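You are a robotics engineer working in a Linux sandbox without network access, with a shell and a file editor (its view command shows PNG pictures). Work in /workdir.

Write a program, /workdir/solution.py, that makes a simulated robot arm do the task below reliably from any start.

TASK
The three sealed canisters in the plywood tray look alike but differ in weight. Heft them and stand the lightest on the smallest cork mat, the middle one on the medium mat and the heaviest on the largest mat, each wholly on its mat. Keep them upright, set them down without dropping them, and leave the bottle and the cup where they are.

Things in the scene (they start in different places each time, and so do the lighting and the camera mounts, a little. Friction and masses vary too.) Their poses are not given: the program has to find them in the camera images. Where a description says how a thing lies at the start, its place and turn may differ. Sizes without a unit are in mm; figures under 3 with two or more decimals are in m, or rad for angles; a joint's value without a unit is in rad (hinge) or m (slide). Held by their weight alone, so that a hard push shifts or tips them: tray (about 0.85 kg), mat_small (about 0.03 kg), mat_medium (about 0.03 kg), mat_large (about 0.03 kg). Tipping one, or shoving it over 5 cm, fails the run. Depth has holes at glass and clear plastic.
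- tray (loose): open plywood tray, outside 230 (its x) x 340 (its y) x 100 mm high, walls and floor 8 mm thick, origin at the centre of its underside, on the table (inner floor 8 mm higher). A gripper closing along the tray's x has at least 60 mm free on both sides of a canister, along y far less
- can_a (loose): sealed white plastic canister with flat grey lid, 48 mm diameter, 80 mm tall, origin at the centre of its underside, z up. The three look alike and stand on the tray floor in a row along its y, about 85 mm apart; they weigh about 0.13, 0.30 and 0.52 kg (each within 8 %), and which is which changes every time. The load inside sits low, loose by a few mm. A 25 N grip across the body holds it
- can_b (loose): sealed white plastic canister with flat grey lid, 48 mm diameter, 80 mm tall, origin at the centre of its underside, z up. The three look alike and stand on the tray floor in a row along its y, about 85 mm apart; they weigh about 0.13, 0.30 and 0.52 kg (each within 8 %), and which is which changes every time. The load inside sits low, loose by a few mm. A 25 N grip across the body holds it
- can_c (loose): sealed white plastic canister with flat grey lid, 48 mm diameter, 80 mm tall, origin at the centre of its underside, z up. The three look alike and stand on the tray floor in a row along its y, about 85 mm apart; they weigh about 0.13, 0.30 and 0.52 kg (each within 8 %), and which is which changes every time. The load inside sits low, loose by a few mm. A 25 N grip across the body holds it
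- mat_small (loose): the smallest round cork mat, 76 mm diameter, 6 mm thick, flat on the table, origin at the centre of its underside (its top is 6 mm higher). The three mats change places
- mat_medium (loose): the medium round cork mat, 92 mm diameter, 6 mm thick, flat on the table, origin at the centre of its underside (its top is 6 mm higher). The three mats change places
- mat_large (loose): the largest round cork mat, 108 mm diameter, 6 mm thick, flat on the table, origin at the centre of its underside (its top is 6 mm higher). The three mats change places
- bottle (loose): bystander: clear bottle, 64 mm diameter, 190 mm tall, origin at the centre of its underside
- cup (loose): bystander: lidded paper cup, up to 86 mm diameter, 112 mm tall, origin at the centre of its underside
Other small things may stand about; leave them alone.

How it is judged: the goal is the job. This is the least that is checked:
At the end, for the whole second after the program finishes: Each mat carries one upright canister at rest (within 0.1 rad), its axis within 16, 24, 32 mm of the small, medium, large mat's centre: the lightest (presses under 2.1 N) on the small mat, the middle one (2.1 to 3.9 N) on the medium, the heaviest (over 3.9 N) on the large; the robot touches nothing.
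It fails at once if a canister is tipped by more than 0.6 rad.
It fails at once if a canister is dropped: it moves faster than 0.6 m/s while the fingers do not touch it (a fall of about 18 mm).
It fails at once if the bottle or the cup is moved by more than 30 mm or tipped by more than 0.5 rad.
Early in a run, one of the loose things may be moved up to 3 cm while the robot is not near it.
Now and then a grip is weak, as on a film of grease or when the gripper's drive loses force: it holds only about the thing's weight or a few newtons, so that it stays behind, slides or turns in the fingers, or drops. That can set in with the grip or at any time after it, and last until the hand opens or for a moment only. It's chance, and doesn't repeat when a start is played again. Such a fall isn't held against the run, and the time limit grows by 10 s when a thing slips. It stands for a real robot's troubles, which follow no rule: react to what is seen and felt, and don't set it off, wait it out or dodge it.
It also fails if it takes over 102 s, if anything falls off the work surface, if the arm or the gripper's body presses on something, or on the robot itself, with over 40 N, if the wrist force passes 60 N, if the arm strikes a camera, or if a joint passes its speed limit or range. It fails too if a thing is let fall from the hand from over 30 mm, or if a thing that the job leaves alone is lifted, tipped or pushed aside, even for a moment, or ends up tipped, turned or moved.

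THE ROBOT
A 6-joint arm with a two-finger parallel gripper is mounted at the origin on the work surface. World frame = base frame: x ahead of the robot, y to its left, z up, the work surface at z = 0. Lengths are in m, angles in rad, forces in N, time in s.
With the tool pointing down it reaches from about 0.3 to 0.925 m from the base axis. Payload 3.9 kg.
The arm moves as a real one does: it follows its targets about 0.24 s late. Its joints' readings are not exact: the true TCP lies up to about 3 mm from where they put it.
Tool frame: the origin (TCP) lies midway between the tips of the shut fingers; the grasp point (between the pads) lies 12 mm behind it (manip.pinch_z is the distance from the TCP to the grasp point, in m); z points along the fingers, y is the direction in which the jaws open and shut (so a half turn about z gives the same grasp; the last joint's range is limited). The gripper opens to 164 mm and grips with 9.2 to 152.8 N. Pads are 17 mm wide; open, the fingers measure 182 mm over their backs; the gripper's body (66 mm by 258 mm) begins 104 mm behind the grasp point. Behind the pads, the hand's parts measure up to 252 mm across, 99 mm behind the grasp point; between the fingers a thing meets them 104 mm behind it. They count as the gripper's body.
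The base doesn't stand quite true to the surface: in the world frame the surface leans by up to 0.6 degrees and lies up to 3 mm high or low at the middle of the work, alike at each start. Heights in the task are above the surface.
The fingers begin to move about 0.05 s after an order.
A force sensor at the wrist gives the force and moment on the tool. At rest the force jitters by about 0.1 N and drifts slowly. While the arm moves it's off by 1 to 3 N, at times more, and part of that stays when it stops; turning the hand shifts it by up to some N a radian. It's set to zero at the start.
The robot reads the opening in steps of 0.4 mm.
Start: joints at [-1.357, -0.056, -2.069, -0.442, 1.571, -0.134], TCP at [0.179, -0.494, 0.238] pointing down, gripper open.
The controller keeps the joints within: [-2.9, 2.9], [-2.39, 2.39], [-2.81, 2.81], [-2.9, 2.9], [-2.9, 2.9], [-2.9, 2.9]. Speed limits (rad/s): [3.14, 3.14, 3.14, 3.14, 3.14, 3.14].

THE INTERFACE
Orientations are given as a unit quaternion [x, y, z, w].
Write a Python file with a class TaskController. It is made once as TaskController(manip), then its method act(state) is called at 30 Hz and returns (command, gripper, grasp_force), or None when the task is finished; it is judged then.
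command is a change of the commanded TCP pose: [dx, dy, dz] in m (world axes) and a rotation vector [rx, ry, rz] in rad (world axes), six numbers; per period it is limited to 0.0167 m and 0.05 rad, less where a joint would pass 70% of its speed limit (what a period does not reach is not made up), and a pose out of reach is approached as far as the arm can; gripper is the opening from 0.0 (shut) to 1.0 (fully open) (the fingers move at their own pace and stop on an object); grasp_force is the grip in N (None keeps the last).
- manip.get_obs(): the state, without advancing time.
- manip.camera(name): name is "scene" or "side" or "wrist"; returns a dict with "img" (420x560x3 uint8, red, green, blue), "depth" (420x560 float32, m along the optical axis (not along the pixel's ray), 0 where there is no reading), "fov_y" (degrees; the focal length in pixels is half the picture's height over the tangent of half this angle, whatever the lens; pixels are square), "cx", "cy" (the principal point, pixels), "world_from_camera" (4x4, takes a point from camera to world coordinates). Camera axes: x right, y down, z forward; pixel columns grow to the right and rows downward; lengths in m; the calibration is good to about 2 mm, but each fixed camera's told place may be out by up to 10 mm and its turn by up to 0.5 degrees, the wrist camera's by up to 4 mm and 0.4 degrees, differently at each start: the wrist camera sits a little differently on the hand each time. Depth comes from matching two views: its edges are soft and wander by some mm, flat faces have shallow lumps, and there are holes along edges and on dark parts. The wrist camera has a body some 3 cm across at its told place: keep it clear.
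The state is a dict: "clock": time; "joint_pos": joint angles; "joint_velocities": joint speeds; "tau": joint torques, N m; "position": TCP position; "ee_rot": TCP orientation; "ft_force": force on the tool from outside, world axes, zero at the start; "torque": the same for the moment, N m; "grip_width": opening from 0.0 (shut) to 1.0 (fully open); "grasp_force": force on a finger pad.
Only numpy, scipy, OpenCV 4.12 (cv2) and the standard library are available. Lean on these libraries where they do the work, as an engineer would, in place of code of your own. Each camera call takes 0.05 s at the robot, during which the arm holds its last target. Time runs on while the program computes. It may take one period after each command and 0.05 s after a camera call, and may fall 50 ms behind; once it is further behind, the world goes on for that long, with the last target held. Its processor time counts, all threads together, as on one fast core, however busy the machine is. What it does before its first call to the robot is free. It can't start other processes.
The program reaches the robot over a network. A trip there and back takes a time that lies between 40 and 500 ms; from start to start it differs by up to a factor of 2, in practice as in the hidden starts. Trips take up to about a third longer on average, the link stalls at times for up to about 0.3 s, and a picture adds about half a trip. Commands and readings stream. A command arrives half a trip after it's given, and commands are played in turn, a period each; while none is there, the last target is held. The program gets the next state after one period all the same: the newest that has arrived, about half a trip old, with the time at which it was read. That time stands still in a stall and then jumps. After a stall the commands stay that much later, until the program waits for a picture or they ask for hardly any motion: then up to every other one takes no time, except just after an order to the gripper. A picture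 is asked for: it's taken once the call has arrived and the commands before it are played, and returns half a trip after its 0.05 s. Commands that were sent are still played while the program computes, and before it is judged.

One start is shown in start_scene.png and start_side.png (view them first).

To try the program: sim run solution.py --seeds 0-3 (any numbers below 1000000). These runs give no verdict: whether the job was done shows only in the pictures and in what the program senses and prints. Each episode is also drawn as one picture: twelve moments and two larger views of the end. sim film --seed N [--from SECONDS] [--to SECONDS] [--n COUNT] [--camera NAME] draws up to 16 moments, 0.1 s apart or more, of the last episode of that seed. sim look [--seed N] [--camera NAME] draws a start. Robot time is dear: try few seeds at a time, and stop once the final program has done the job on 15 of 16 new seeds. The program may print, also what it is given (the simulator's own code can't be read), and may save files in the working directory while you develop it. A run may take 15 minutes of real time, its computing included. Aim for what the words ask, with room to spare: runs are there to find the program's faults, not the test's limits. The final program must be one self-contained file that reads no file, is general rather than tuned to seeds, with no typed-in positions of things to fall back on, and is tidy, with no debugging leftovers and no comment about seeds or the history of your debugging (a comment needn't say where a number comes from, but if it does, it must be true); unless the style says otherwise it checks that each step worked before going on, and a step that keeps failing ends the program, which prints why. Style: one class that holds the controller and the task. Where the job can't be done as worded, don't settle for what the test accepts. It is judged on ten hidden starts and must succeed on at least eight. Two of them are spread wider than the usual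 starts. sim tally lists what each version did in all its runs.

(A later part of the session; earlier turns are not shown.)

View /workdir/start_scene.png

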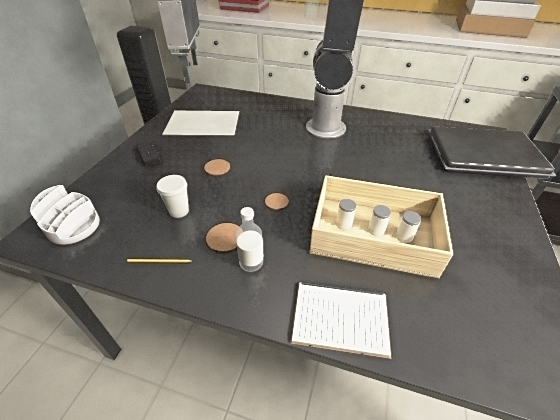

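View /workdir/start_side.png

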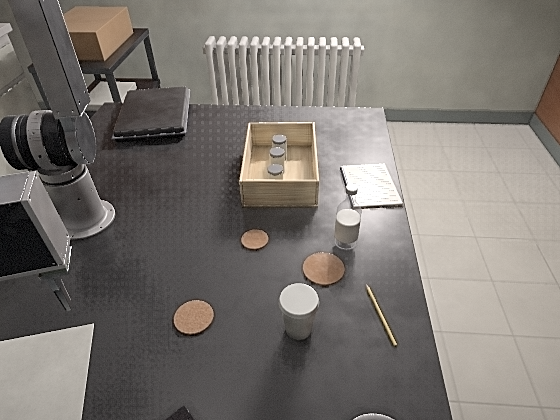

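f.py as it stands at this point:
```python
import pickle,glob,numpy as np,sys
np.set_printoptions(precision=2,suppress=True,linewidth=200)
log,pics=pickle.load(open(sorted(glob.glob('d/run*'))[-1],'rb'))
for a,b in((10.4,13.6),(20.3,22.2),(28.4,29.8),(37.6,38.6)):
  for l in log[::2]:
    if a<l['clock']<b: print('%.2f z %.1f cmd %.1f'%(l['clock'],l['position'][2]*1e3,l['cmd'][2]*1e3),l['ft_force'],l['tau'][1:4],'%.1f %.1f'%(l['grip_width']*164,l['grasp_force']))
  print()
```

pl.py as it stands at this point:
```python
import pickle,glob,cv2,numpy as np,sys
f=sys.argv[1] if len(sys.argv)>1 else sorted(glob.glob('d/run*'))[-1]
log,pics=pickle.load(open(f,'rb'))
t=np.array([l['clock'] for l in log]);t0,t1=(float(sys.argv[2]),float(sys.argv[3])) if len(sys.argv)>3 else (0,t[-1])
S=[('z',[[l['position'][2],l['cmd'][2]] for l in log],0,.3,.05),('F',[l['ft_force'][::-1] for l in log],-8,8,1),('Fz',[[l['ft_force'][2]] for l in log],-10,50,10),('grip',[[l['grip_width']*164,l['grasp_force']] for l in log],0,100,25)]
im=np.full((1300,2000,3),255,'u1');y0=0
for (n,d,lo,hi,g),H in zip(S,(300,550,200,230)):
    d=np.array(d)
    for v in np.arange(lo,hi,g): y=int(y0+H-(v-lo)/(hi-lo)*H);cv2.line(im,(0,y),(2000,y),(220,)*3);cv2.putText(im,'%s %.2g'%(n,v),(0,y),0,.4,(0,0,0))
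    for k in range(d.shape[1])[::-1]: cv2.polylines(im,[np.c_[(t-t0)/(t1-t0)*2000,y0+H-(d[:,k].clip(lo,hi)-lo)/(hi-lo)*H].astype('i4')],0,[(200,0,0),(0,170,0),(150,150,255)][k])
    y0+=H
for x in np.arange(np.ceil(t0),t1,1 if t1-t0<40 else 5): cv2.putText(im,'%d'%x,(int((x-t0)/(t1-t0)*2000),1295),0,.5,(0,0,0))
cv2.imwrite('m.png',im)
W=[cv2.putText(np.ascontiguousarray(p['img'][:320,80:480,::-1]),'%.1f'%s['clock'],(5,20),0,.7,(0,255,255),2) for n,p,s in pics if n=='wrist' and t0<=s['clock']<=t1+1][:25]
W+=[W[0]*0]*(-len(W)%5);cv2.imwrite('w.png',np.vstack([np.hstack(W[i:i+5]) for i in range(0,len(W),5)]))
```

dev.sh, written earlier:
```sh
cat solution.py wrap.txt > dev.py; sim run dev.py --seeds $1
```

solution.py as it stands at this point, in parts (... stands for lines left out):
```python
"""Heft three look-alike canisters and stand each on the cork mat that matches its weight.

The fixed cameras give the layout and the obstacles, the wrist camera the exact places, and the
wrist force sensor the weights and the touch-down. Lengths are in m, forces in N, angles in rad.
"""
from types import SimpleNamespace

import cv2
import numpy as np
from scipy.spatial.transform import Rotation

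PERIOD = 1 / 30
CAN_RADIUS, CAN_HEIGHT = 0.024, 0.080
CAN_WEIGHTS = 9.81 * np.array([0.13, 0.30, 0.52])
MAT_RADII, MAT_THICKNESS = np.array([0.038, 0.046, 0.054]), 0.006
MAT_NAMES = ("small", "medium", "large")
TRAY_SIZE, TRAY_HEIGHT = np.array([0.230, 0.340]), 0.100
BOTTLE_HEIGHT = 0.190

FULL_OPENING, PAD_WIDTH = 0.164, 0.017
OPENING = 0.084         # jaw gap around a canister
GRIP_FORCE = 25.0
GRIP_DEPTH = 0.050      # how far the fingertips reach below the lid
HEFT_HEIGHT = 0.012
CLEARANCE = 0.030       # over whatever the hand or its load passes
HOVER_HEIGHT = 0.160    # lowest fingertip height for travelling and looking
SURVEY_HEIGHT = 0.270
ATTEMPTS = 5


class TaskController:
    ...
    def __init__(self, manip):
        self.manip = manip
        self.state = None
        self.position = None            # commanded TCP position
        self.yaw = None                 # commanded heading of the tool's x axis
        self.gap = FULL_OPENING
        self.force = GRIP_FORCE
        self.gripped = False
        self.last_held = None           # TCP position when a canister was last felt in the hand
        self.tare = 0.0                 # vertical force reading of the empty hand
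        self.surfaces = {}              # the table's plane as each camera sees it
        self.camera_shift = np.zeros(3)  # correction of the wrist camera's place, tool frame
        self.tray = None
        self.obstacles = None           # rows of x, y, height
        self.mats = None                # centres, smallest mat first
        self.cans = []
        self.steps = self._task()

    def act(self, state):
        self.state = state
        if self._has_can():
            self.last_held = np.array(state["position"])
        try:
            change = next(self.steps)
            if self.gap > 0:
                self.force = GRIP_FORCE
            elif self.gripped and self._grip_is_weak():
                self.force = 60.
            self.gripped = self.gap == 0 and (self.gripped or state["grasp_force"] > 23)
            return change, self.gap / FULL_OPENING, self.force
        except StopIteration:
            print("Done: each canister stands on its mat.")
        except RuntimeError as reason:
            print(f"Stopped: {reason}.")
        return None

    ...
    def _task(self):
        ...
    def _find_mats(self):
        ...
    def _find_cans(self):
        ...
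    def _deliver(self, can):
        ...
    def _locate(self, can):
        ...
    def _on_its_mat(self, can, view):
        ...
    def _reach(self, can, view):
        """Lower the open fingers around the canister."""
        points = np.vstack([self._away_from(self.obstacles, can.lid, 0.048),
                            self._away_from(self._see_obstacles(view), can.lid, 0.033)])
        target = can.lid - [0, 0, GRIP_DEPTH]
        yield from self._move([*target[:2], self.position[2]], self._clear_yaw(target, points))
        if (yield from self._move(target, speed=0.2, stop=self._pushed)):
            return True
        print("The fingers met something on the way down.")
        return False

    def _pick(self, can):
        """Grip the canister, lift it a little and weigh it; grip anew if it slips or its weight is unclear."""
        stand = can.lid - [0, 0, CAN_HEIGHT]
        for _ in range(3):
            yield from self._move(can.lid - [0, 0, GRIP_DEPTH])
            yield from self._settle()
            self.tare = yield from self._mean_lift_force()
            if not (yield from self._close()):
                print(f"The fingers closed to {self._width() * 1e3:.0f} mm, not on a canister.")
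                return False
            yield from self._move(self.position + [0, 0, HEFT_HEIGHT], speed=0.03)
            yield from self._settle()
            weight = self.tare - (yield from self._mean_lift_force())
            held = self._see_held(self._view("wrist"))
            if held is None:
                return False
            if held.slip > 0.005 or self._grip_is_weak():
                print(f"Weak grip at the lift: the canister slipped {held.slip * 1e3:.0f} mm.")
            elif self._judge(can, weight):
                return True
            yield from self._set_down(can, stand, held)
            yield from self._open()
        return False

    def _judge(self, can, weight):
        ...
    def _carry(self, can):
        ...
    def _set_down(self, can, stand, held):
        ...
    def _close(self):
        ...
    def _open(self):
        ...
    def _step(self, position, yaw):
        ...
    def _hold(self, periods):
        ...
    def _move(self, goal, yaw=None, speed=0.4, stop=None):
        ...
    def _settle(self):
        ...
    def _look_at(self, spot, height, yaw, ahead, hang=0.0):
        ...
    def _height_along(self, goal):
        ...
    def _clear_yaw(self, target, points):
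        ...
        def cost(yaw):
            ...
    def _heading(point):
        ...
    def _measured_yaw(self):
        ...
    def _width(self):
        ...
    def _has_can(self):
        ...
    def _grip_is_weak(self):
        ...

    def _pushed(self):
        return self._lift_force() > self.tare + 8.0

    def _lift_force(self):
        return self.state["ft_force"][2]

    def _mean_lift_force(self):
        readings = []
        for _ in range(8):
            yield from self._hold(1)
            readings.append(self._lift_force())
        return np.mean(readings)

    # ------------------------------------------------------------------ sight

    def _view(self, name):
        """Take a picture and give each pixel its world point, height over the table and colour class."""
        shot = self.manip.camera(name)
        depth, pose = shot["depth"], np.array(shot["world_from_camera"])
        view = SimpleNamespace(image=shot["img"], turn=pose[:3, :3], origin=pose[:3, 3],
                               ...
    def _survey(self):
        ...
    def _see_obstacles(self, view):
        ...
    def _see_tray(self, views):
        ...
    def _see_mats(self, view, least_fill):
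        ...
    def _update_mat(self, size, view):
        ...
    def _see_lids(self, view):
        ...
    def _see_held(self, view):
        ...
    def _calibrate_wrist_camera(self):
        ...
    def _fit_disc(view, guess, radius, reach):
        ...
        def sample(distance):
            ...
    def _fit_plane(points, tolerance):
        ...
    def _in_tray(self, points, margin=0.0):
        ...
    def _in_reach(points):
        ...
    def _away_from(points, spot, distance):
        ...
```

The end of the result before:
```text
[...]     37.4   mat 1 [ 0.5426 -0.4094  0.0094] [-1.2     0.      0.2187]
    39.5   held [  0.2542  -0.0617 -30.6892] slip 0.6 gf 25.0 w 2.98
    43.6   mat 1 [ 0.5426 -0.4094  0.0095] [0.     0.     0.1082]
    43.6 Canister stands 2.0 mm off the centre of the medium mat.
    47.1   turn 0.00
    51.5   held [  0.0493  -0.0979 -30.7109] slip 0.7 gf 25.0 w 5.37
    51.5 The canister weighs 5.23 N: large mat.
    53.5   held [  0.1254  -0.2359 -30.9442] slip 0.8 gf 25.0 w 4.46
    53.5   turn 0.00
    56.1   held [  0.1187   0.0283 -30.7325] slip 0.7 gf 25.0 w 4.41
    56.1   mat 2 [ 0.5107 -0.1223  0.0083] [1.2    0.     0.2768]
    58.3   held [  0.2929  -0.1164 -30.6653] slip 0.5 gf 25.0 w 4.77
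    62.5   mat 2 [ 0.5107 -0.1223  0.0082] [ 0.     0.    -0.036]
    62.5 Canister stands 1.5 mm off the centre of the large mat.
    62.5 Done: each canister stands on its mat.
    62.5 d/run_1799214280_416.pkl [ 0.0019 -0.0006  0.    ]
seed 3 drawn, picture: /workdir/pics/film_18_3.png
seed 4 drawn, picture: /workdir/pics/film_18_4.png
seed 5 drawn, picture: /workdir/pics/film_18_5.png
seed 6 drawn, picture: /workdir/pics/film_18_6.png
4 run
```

```bash
cd /workdir; cat > f.py <<'E'
import pickle,glob,numpy as np,sys
np.set_printoptions(precision=2,suppress=True,linewidth=200)
for f in sorted(glob.glob('d/run*'))[-4:]:
  log,pics=pickle.load(open(f,'rb'))
  t=np.array([l['clock'] for l in log]);F=np.array([l['ft_force'][2] for l in log]);g=np.array([l['grasp_force'] for l in log]);z=np.array([l['position'][2] for l in log]);v=np.array([abs(l['joint_velocities']).max() for l in log])
  on=np.where((g[1:]>12)&(g[:-1]<=12))[0];off=np.where((g[1:]<=12)&(g[:-1]>12))[0]
  print(f)
  for a,b in zip(on,off):
    m=lambda x,y:F[(t>x)&(t<y)].mean()
    T=t[a];U=t[b]
    print(' travel %.2f desc %.2f tare %.2f | lift %.2f rest %.2f rise %.2f all %.2f creep %.2f| after %.2f'%(m(T-5.5,T-2.7),m(T-2.4,T-.7),m(T-.7,T-.2),m(T+.7,T+1.2),m(T+1.2,T+1.8),m(T+2,T+4),m(T+.7,U-.6),m(U-1.6,U-.6),m(U+.1,U+.5)))
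E
python3 f.py;python3 pl.py $(ls d/run*|tail -1) 9 48
```

View /workdir/m.png

```text
d/run_1799214274_152.pkl
 travel -0.51 desc -0.24 tare -0.26 | lift -1.77 rest -2.00 rise -1.92 all -1.71 creep -1.58| after -0.22
 travel -0.09 desc -0.16 tare -0.32 | lift -5.89 rest -6.20 rise -5.90 all -5.72 creep -5.51| after -0.02
 travel -0.15 desc -0.31 tare -0.27 | lift -3.06 rest -3.61 rise -3.59 all -3.30 creep -3.09| after -0.28
d/run_1799214277_440.pkl
 travel -0.16 desc -0.02 tare 0.38 | lift -1.17 rest -1.42 rise -1.48 all -1.27 creep -1.17| after 0.11
 travel -0.01 desc 0.19 tare -0.16 | lift -4.85 rest -5.16 rise -5.20 all -5.01 creep -4.99| after 0.30
 travel 0.01 desc 0.16 tare 0.22 | lift -2.85 rest -2.99 rise -3.06 all -2.92 creep -2.71| after -0.05
d/run_1799214280_416.pkl
 travel 0.17 desc 0.34 tare 0.31 | lift -1.24 rest -1.40 rise -1.72 all -1.17 creep -0.96| after 0.19
 travel 0.03 desc -0.09 tare 0.10 | lift -3.07 rest -3.19 rise -3.44 all -3.13 creep -2.86| after 0.06
 travel -0.14 desc -0.01 tare -0.11 | lift -4.76 rest -5.29 rise -4.84 all -4.79 creep -4.86| after -0.10
d/run_1799214284_232.pkl
 travel 0.27 desc 0.05 tare 0.02 | lift -5.11 rest -5.18 rise -5.12 all -5.08 creep -5.04| after 0.01
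 travel 0.25 desc 0.12 tare 0.20 | lift -1.28 rest -1.45 rise -1.54 all -1.19 creep -1.08| after -0.18
 travel 0.01 desc 0.18 tare 0.14 | lift -2.47 rest -2.29 rise -3.13 all -2.87 creep -2.74| after 0.07
```

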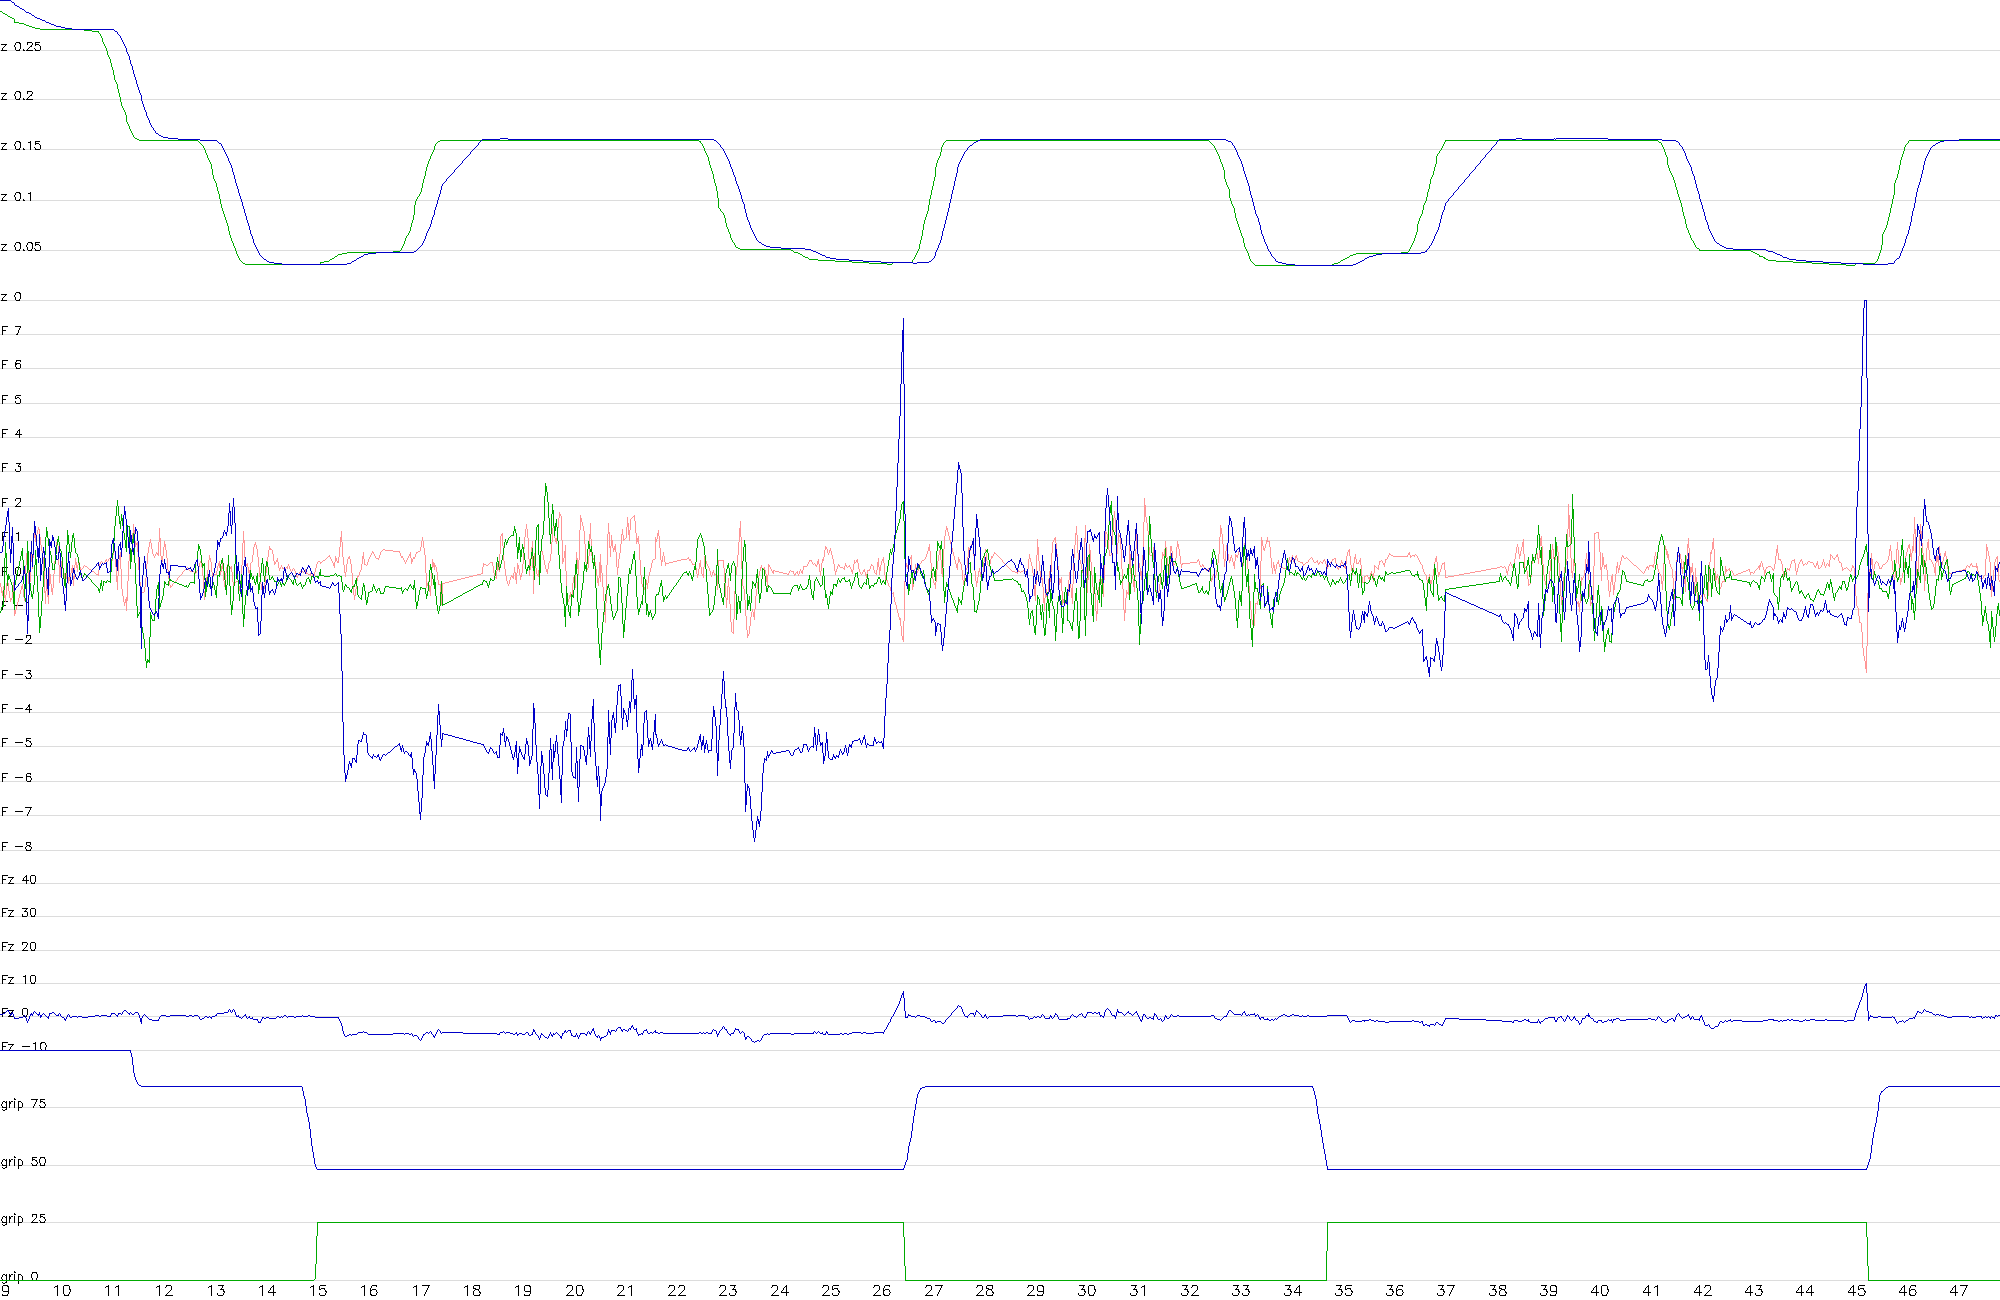

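```bash
cd /workdir; python3 - <<'E'
s=open('solution.py').read()
def rep(a,b):
    global s
    assert s.count(a)==1,a
    s=s.replace(a,b)
def between(a,b,new):
    global s
    i=s.index(a);j=s.index(b,i);s=s[:i]+new+s[j:]
rep("        target = can.lid - [0, 0, GRIP_DEPTH]\n","        target = can.lid - [0, 0, GRIP_DEPTH - WEIGH_STROKE]\n")
rep('''            yield from self._move(can.lid - [0, 0, GRIP_DEPTH])
            yield from self._settle()
            self.tare = yield from self._mean_lift_force()
''','''            yield from self._move(can.lid - [0, 0, GRIP_DEPTH - WEIGH_STROKE])
            self.tare = yield from self._weigh()
''')
rep('''            yield from self._settle()
            weight = self.tare - (yield from self._mean_lift_force())
''','''            weight = self.tare - (yield from self._weigh())
''')
rep("speed=0.03)\n            weight","speed=0.04)\n            weight")
rep("HEFT_HEIGHT = 0.012\n","HEFT_HEIGHT = 0.016\nWEIGH_STROKE = 0.004\n")
between("    def _mean_lift_force","    # ------------------------------------------------------------------ sight",'''    def _weigh(self):
        """Mean vertical force after a short, slow descent.

        The sensor's offset depends on which way the arm last moved, so every weighing ends alike.
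        """
        yield from self._move(self.position - [0, 0, WEIGH_STROKE], speed=0.006)
        yield from self._hold(6)
        yield from self._settle()
        return np.mean(self.recent_forces)

''')
rep("from types import","from collections import deque\nfrom types import")
rep("        self.tare = 0.0 ","        self.recent_forces = deque(maxlen=18)\n        self.tare = 0.0 ")
rep("        self.state = state\n        if self._has","        self.state = state\n        self.recent_forces.append(self._lift_force())\n        if self._has")
open('solution.py','w').write(s)
E
sh dev.sh 7-12 | grep -v "turn 0.00\|  mat \|gf 25.0"
```

```text
seed 7: ran (58.3 s, 0.45 s of it while the program computed)
  peaks (forces smoothed over 0.04 s; joint_speed as a share of its limit): {'wrist_N': 8.24, 'joint_speed': 0.45}
  printed:
    12.1 The canister weighs 2.72 N: medium mat.
    21.1 Canister stands 0.8 mm off the centre of the medium mat.
    28.5 The canister weighs 5.44 N: large mat.
    38.9 Canister stands 1.4 mm off the centre of the large mat.
    47.1 The canister weighs 1.64 N: small mat.
    56.8 Canister stands 1.3 mm off the centre of the small mat.
    56.8 Done: each canister stands on its mat.
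    56.8 d/run_1799214401_664.pkl [0.0019 0.0033 0.    ]
seed 8: ran (65.9 s, 0.48 s of it while the program computed)
  peaks (forces smoothed over 0.04 s; joint_speed as a share of its limit): {'wrist_N': 10.17, 'joint_speed': 0.31}
  printed:
    12.8 The canister weighs 1.29 N: small mat.
    24.4 Canister stands 0.7 mm off the centre of the small mat.
    33.0   held [ -0.2887  -0.1525 -33.7015] slip 3.6 gf 60.0 w 3.28
    33.0 The canister weighs 3.34 N: medium mat.
    34.5   held [ -0.3264  -0.305  -34.4003] slip 4.2 gf 60.0 w 3.09
    34.5   turn 0.17
    38.1   held [ -0.2176  -0.1304 -33.7903] slip 3.7 gf 60.0 w 3.06
    40.2   held [ -0.3195  -0.27   -33.7601] slip 3.6 gf 60.0 w 3.17
    44.4 Canister stands 0.7 mm off the centre of the medium mat.
    52.9   held [ -0.2122  -0.3638 -33.0171] slip 2.8 gf 60.0 w 5.12
    52.9 The canister weighs 5.21 N: large mat.
    54.5   held [ -0.3242  -0.4362 -33.7435] slip 3.5 gf 60.0 w 5.38
    58.2   held [ -0.2534  -0.3069 -33.0344] slip 2.9 gf 60.0 w 5.23
    60.1   held [ -0.4311  -0.0071 -32.8639] slip 2.7 gf 60.0 w 4.90
    64.4 Canister stands 3.6 mm off the centre of the large mat.
    64.4 Done: each canister stands on its mat.
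    64.4 d/run_1799214422_928.pkl [0.0025 0.0019 0.    ]
seed 9: ran (63.65 s, 0.45 s of it while the program computed)
  peaks (forces smoothed over 0.04 s; joint_speed as a share of its limit): {'wrist_N': 12.27, 'joint_speed': 0.35}
  printed:
    12.7 The canister weighs 1.55 N: small mat.
    23.1 Canister stands 0.4 mm off the centre of the small mat.
    30.8 The canister weighs 4.82 N: large mat.
    42.0 Canister stands 0.6 mm off the centre of the large mat.
    50.2 The canister weighs 3.22 N: medium mat.
    62.1 Canister stands 1.2 mm off the centre of the medium mat.
    62.1 Done: each canister stands on its mat.
    62.1 d/run_1799214409_320.pkl [0.001 0.    0.   ]
seed 10: ran (65.58 s, 0.46 s of it while the program computed)
  peaks (forces smoothed over 0.04 s; joint_speed as a share of its limit): {'wrist_N': 9.45, 'joint_speed': 0.29}
  printed:
    14.5 The canister weighs 5.31 N: large mat.
    25.1 Canister stands 1.5 mm off the centre of the large mat.
    33.1 The canister weighs 3.05 N: medium mat.
    44.0 Canister stands 1.2 mm off the centre of the medium mat.
    52.1 The canister weighs 1.25 N: small mat.
    58.1   held [ -0.5693  -0.904  -34.4585] slip 4.0 gf 60.0 w 1.21
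    60.2   held [ -0.4257  -0.5429 -34.2149] slip 3.9 gf 60.0 w 1.03
    64.1 Canister stands 0.9 mm off the centre of the small mat.
    64.1 Done: each canister stands on its mat.
    64.1 d/run_1799214419_368.pkl [0.0034 0.004  0.    ]
seed 11: ran (60.03 s, 0.51 s of it while the program computed)
  peaks (forces smoothed over 0.04 s; joint_speed as a share of its limit): {'wrist_N': 7.0, 'joint_speed': 0.31}
  printed:
    13.4 The canister weighs 3.19 N: medium mat.
    23.4 Canister stands 0.7 mm off the centre of the medium mat.
    30.8   held [ -0.1713  -0.7616 -32.2366] slip 1.9 gf 60.0 w 1.35
    30.8 The canister weighs 1.41 N: small mat.
    32.3   held [ -0.2623  -0.7079 -32.8517] slip 2.5 gf 60.0 w 1.29
    34.5   held [ -0.1181  -0.3621 -32.0653] slip 1.9 gf 60.0 w 1.35
    36.7   held [ -0.0874  -0.7496 -32.1123] slip 1.8 gf 60.0 w 1.35
    40.8 Canister stands 0.8 mm off the centre of the small mat.
    43.0   turn 0.70
    48.9 The canister weighs 4.96 N: large mat.
    50.3   turn -0.35
    58.6 Canister stands 0.7 mm off the centre of the large mat.
    58.6 Done: each canister stands on its mat.
    58.6 d/run_1799214482_848.pkl [ 0.0045 -0.0011  0.    ]
seed 12: ran (69.76 s, 0.4 s of it while the program computed)
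  peaks (forces smoothed over 0.04 s; joint_speed as a share of its limit): {'wrist_N': 10.0, 'joint_speed': 0.3}
  printed:
    15.5 The canister weighs 1.31 N: small mat.
    26.7 Canister stands 0.7 mm off the centre of the small mat.
    35.2 The canister weighs 3.27 N: medium mat.
    47.7 Canister stands 0.9 mm off the centre of the medium mat.
    56.8 The canister weighs 5.30 N: large mat.
    68.3 Canister stands 1.0 mm off the centre of the large mat.
    68.3 Done: each canister stands on its mat.
    68.3 d/run_1799214500_832.pkl [0.    0.002 0.   ]
seed 7 drawn, picture: /workdir/pics/film_24_7.png
seed 8 drawn, picture: /workdir/pics/film_24_8.png
seed 9 drawn, picture: /workdir/pics/film_24_9.png
seed 10 drawn, picture: /workdir/pics/film_24_10.png
seed 11 drawn, picture: /workdir/pics/film_24_11.png
seed 12 drawn, picture: /workdir/pics/film_24_12.png
6 run
```

```bash
cd /workdir; cat > g.py <<'E'
import pickle,glob,numpy as np,sys
for f in sys.argv[1:]:
  log,pics=pickle.load(open(f,'rb'))
  ev=[i for i in range(1,len(log)) if log[i]['force']>log[i-1]['force']]
  for i in ev:
    print(f)
    for l in log[i-3:i+26:2]: print('  %.2f z %.1f fz %.2f w %.1f gf %.1f cmd %.0f'%(l['clock'],l['position'][2]*1e3,l['ft_force'][2],l['grip_width']*164,l['grasp_force'],l['force']))
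E
python3 g.py d/run_1799214422_928.pkl d/run_1799214419_368.pkl d/run_1799214482_848.pkl; python3 pl.py d/run_1799214482_848.pkl 20 60
```

View /workdir/w.png

View /workdir/pics/film_24_11.png

```text
d/run_1799214422_928.pkl
  31.01 z 37.0 fz 0.30 w 47.7 gf 25.0 cmd 25
  31.07 z 37.0 fz 0.42 w 47.7 gf 25.0 cmd 25
  31.15 z 36.9 fz -0.09 w 46.9 gf 14.7 cmd 60
  31.20 z 37.0 fz -0.11 w 46.9 gf 14.4 cmd 60
  31.27 z 37.1 fz -1.42 w 46.5 gf 14.3 cmd 60
  31.35 z 37.9 fz -1.77 w 46.5 gf 14.3 cmd 60
  31.42 z 39.4 fz -2.25 w 46.5 gf 14.3 cmd 60
  31.48 z 41.2 fz -3.93 w 46.5 gf 60.0 cmd 60
  31.54 z 43.7 fz -3.01 w 46.5 gf 60.0 cmd 60
  31.62 z 46.5 fz -2.58 w 46.5 gf 60.0 cmd 60
  31.68 z 48.5 fz -2.54 w 46.5 gf 60.0 cmd 60
  31.75 z 50.4 fz -2.57 w 46.5 gf 60.0 cmd 60
  31.81 z 51.3 fz -3.11 w 46.5 gf 60.0 cmd 60
  31.86 z 51.8 fz -2.98 w 46.5 gf 60.0 cmd 60
  31.94 z 52.3 fz -3.32 w 46.5 gf 60.0 cmd 60
d/run_1799214422_928.pkl
  50.86 z 36.1 fz 0.05 w 47.7 gf 25.0 cmd 25
  50.92 z 36.0 fz 0.16 w 47.7 gf 25.0 cmd 25
  50.99 z 36.0 fz -0.12 w 46.9 gf 11.8 cmd 60
  51.07 z 36.1 fz -0.07 w 46.9 gf 11.1 cmd 60
  51.12 z 36.1 fz -1.00 w 46.9 gf 11.1 cmd 60
  51.20 z 36.5 fz -1.67 w 46.9 gf 11.1 cmd 60
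  51.26 z 37.5 fz -1.44 w 46.9 gf 11.1 cmd 60
  51.33 z 38.8 fz -5.69 w 46.5 gf 60.0 cmd 60
  51.39 z 40.8 fz -6.24 w 46.5 gf 60.0 cmd 60
  51.46 z 43.6 fz -4.56 w 46.5 gf 60.0 cmd 60
  51.52 z 46.2 fz -5.18 w 46.5 gf 60.0 cmd 60
  51.59 z 48.3 fz -4.96 w 46.5 gf 60.0 cmd 60
  51.66 z 49.8 fz -5.27 w 46.5 gf 60.0 cmd 60
  51.73 z 50.7 fz -5.19 w 46.5 gf 60.0 cmd 60
  51.80 z 51.2 fz -5.29 w 46.5 gf 60.0 cmd 60
d/run_1799214419_368.pkl
  56.28 z 161.0 fz -1.44 w 47.3 gf 25.0 cmd 25
  56.35 z 161.0 fz -2.99 w 47.3 gf 25.0 cmd 25
  56.42 z 161.0 fz -1.70 w 46.5 gf 25.0 cmd 60
  56.46 z 160.7 fz -1.81 w 46.5 gf 25.0 cmd 60
  56.56 z 160.4 fz -1.15 w 46.5 gf 60.0 cmd 60
  56.62 z 160.4 fz -1.70 w 46.5 gf 60.0 cmd 60
  56.68 z 160.4 fz -0.43 w 46.5 gf 60.0 cmd 60
  56.75 z 160.4 fz -1.80 w 46.5 gf 60.0 cmd 60
  56.83 z 160.4 fz -0.56 w 46.5 gf 60.0 cmd 60
  56.88 z 160.4 fz -0.69 w 46.5 gf 60.0 cmd 60
  56.95 z 160.4 fz -1.55 w 46.5 gf 60.0 cmd 60
  57.02 z 160.5 fz -2.22 w 46.5 gf 60.0 cmd 60
  57.09 z 160.5 fz -1.99 w 46.5 gf 60.0 cmd 60
  57.12 z 160.6 fz -1.06 w 46.5 gf 60.0 cmd 60
  57.19 z 160.7 fz -1.28 w 46.5 gf 60.0 cmd 60
d/run_1799214482_848.pkl
  28.97 z 36.6 fz 1.00 w 46.9 gf 25.0 cmd 25
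  29.03 z 36.7 fz -0.76 w 46.9 gf 25.0 cmd 25
  29.10 z 37.1 fz -1.28 w 46.9 gf 9.9 cmd 60
  29.17 z 38.1 fz -1.90 w 46.5 gf 25.0 cmd 60
  29.23 z 39.6 fz -1.20 w 46.5 gf 60.0 cmd 60
  29.31 z 42.7 fz -1.23 w 46.5 gf 60.0 cmd 60
  29.36 z 44.6 fz -1.35 w 46.5 gf 60.0 cmd 60
  29.43 z 47.0 fz -1.17 w 46.5 gf 60.0 cmd 60
  29.50 z 49.2 fz -0.78 w 46.5 gf 60.0 cmd 60
  29.56 z 50.5 fz -0.58 w 46.5 gf 60.0 cmd 60
  29.64 z 51.5 fz -1.14 w 46.5 gf 60.0 cmd 60
  29.69 z 51.8 fz -1.32 w 46.5 gf 60.0 cmd 60
  29.77 z 52.1 fz -1.15 w 46.5 gf 60.0 cmd 60
  29.83 z 52.0 fz -1.30 w 46.5 gf 60.0 cmd 60
  29.90 z 52.1 fz -1.08 w 46.5 gf 60.0 cmd 60
```

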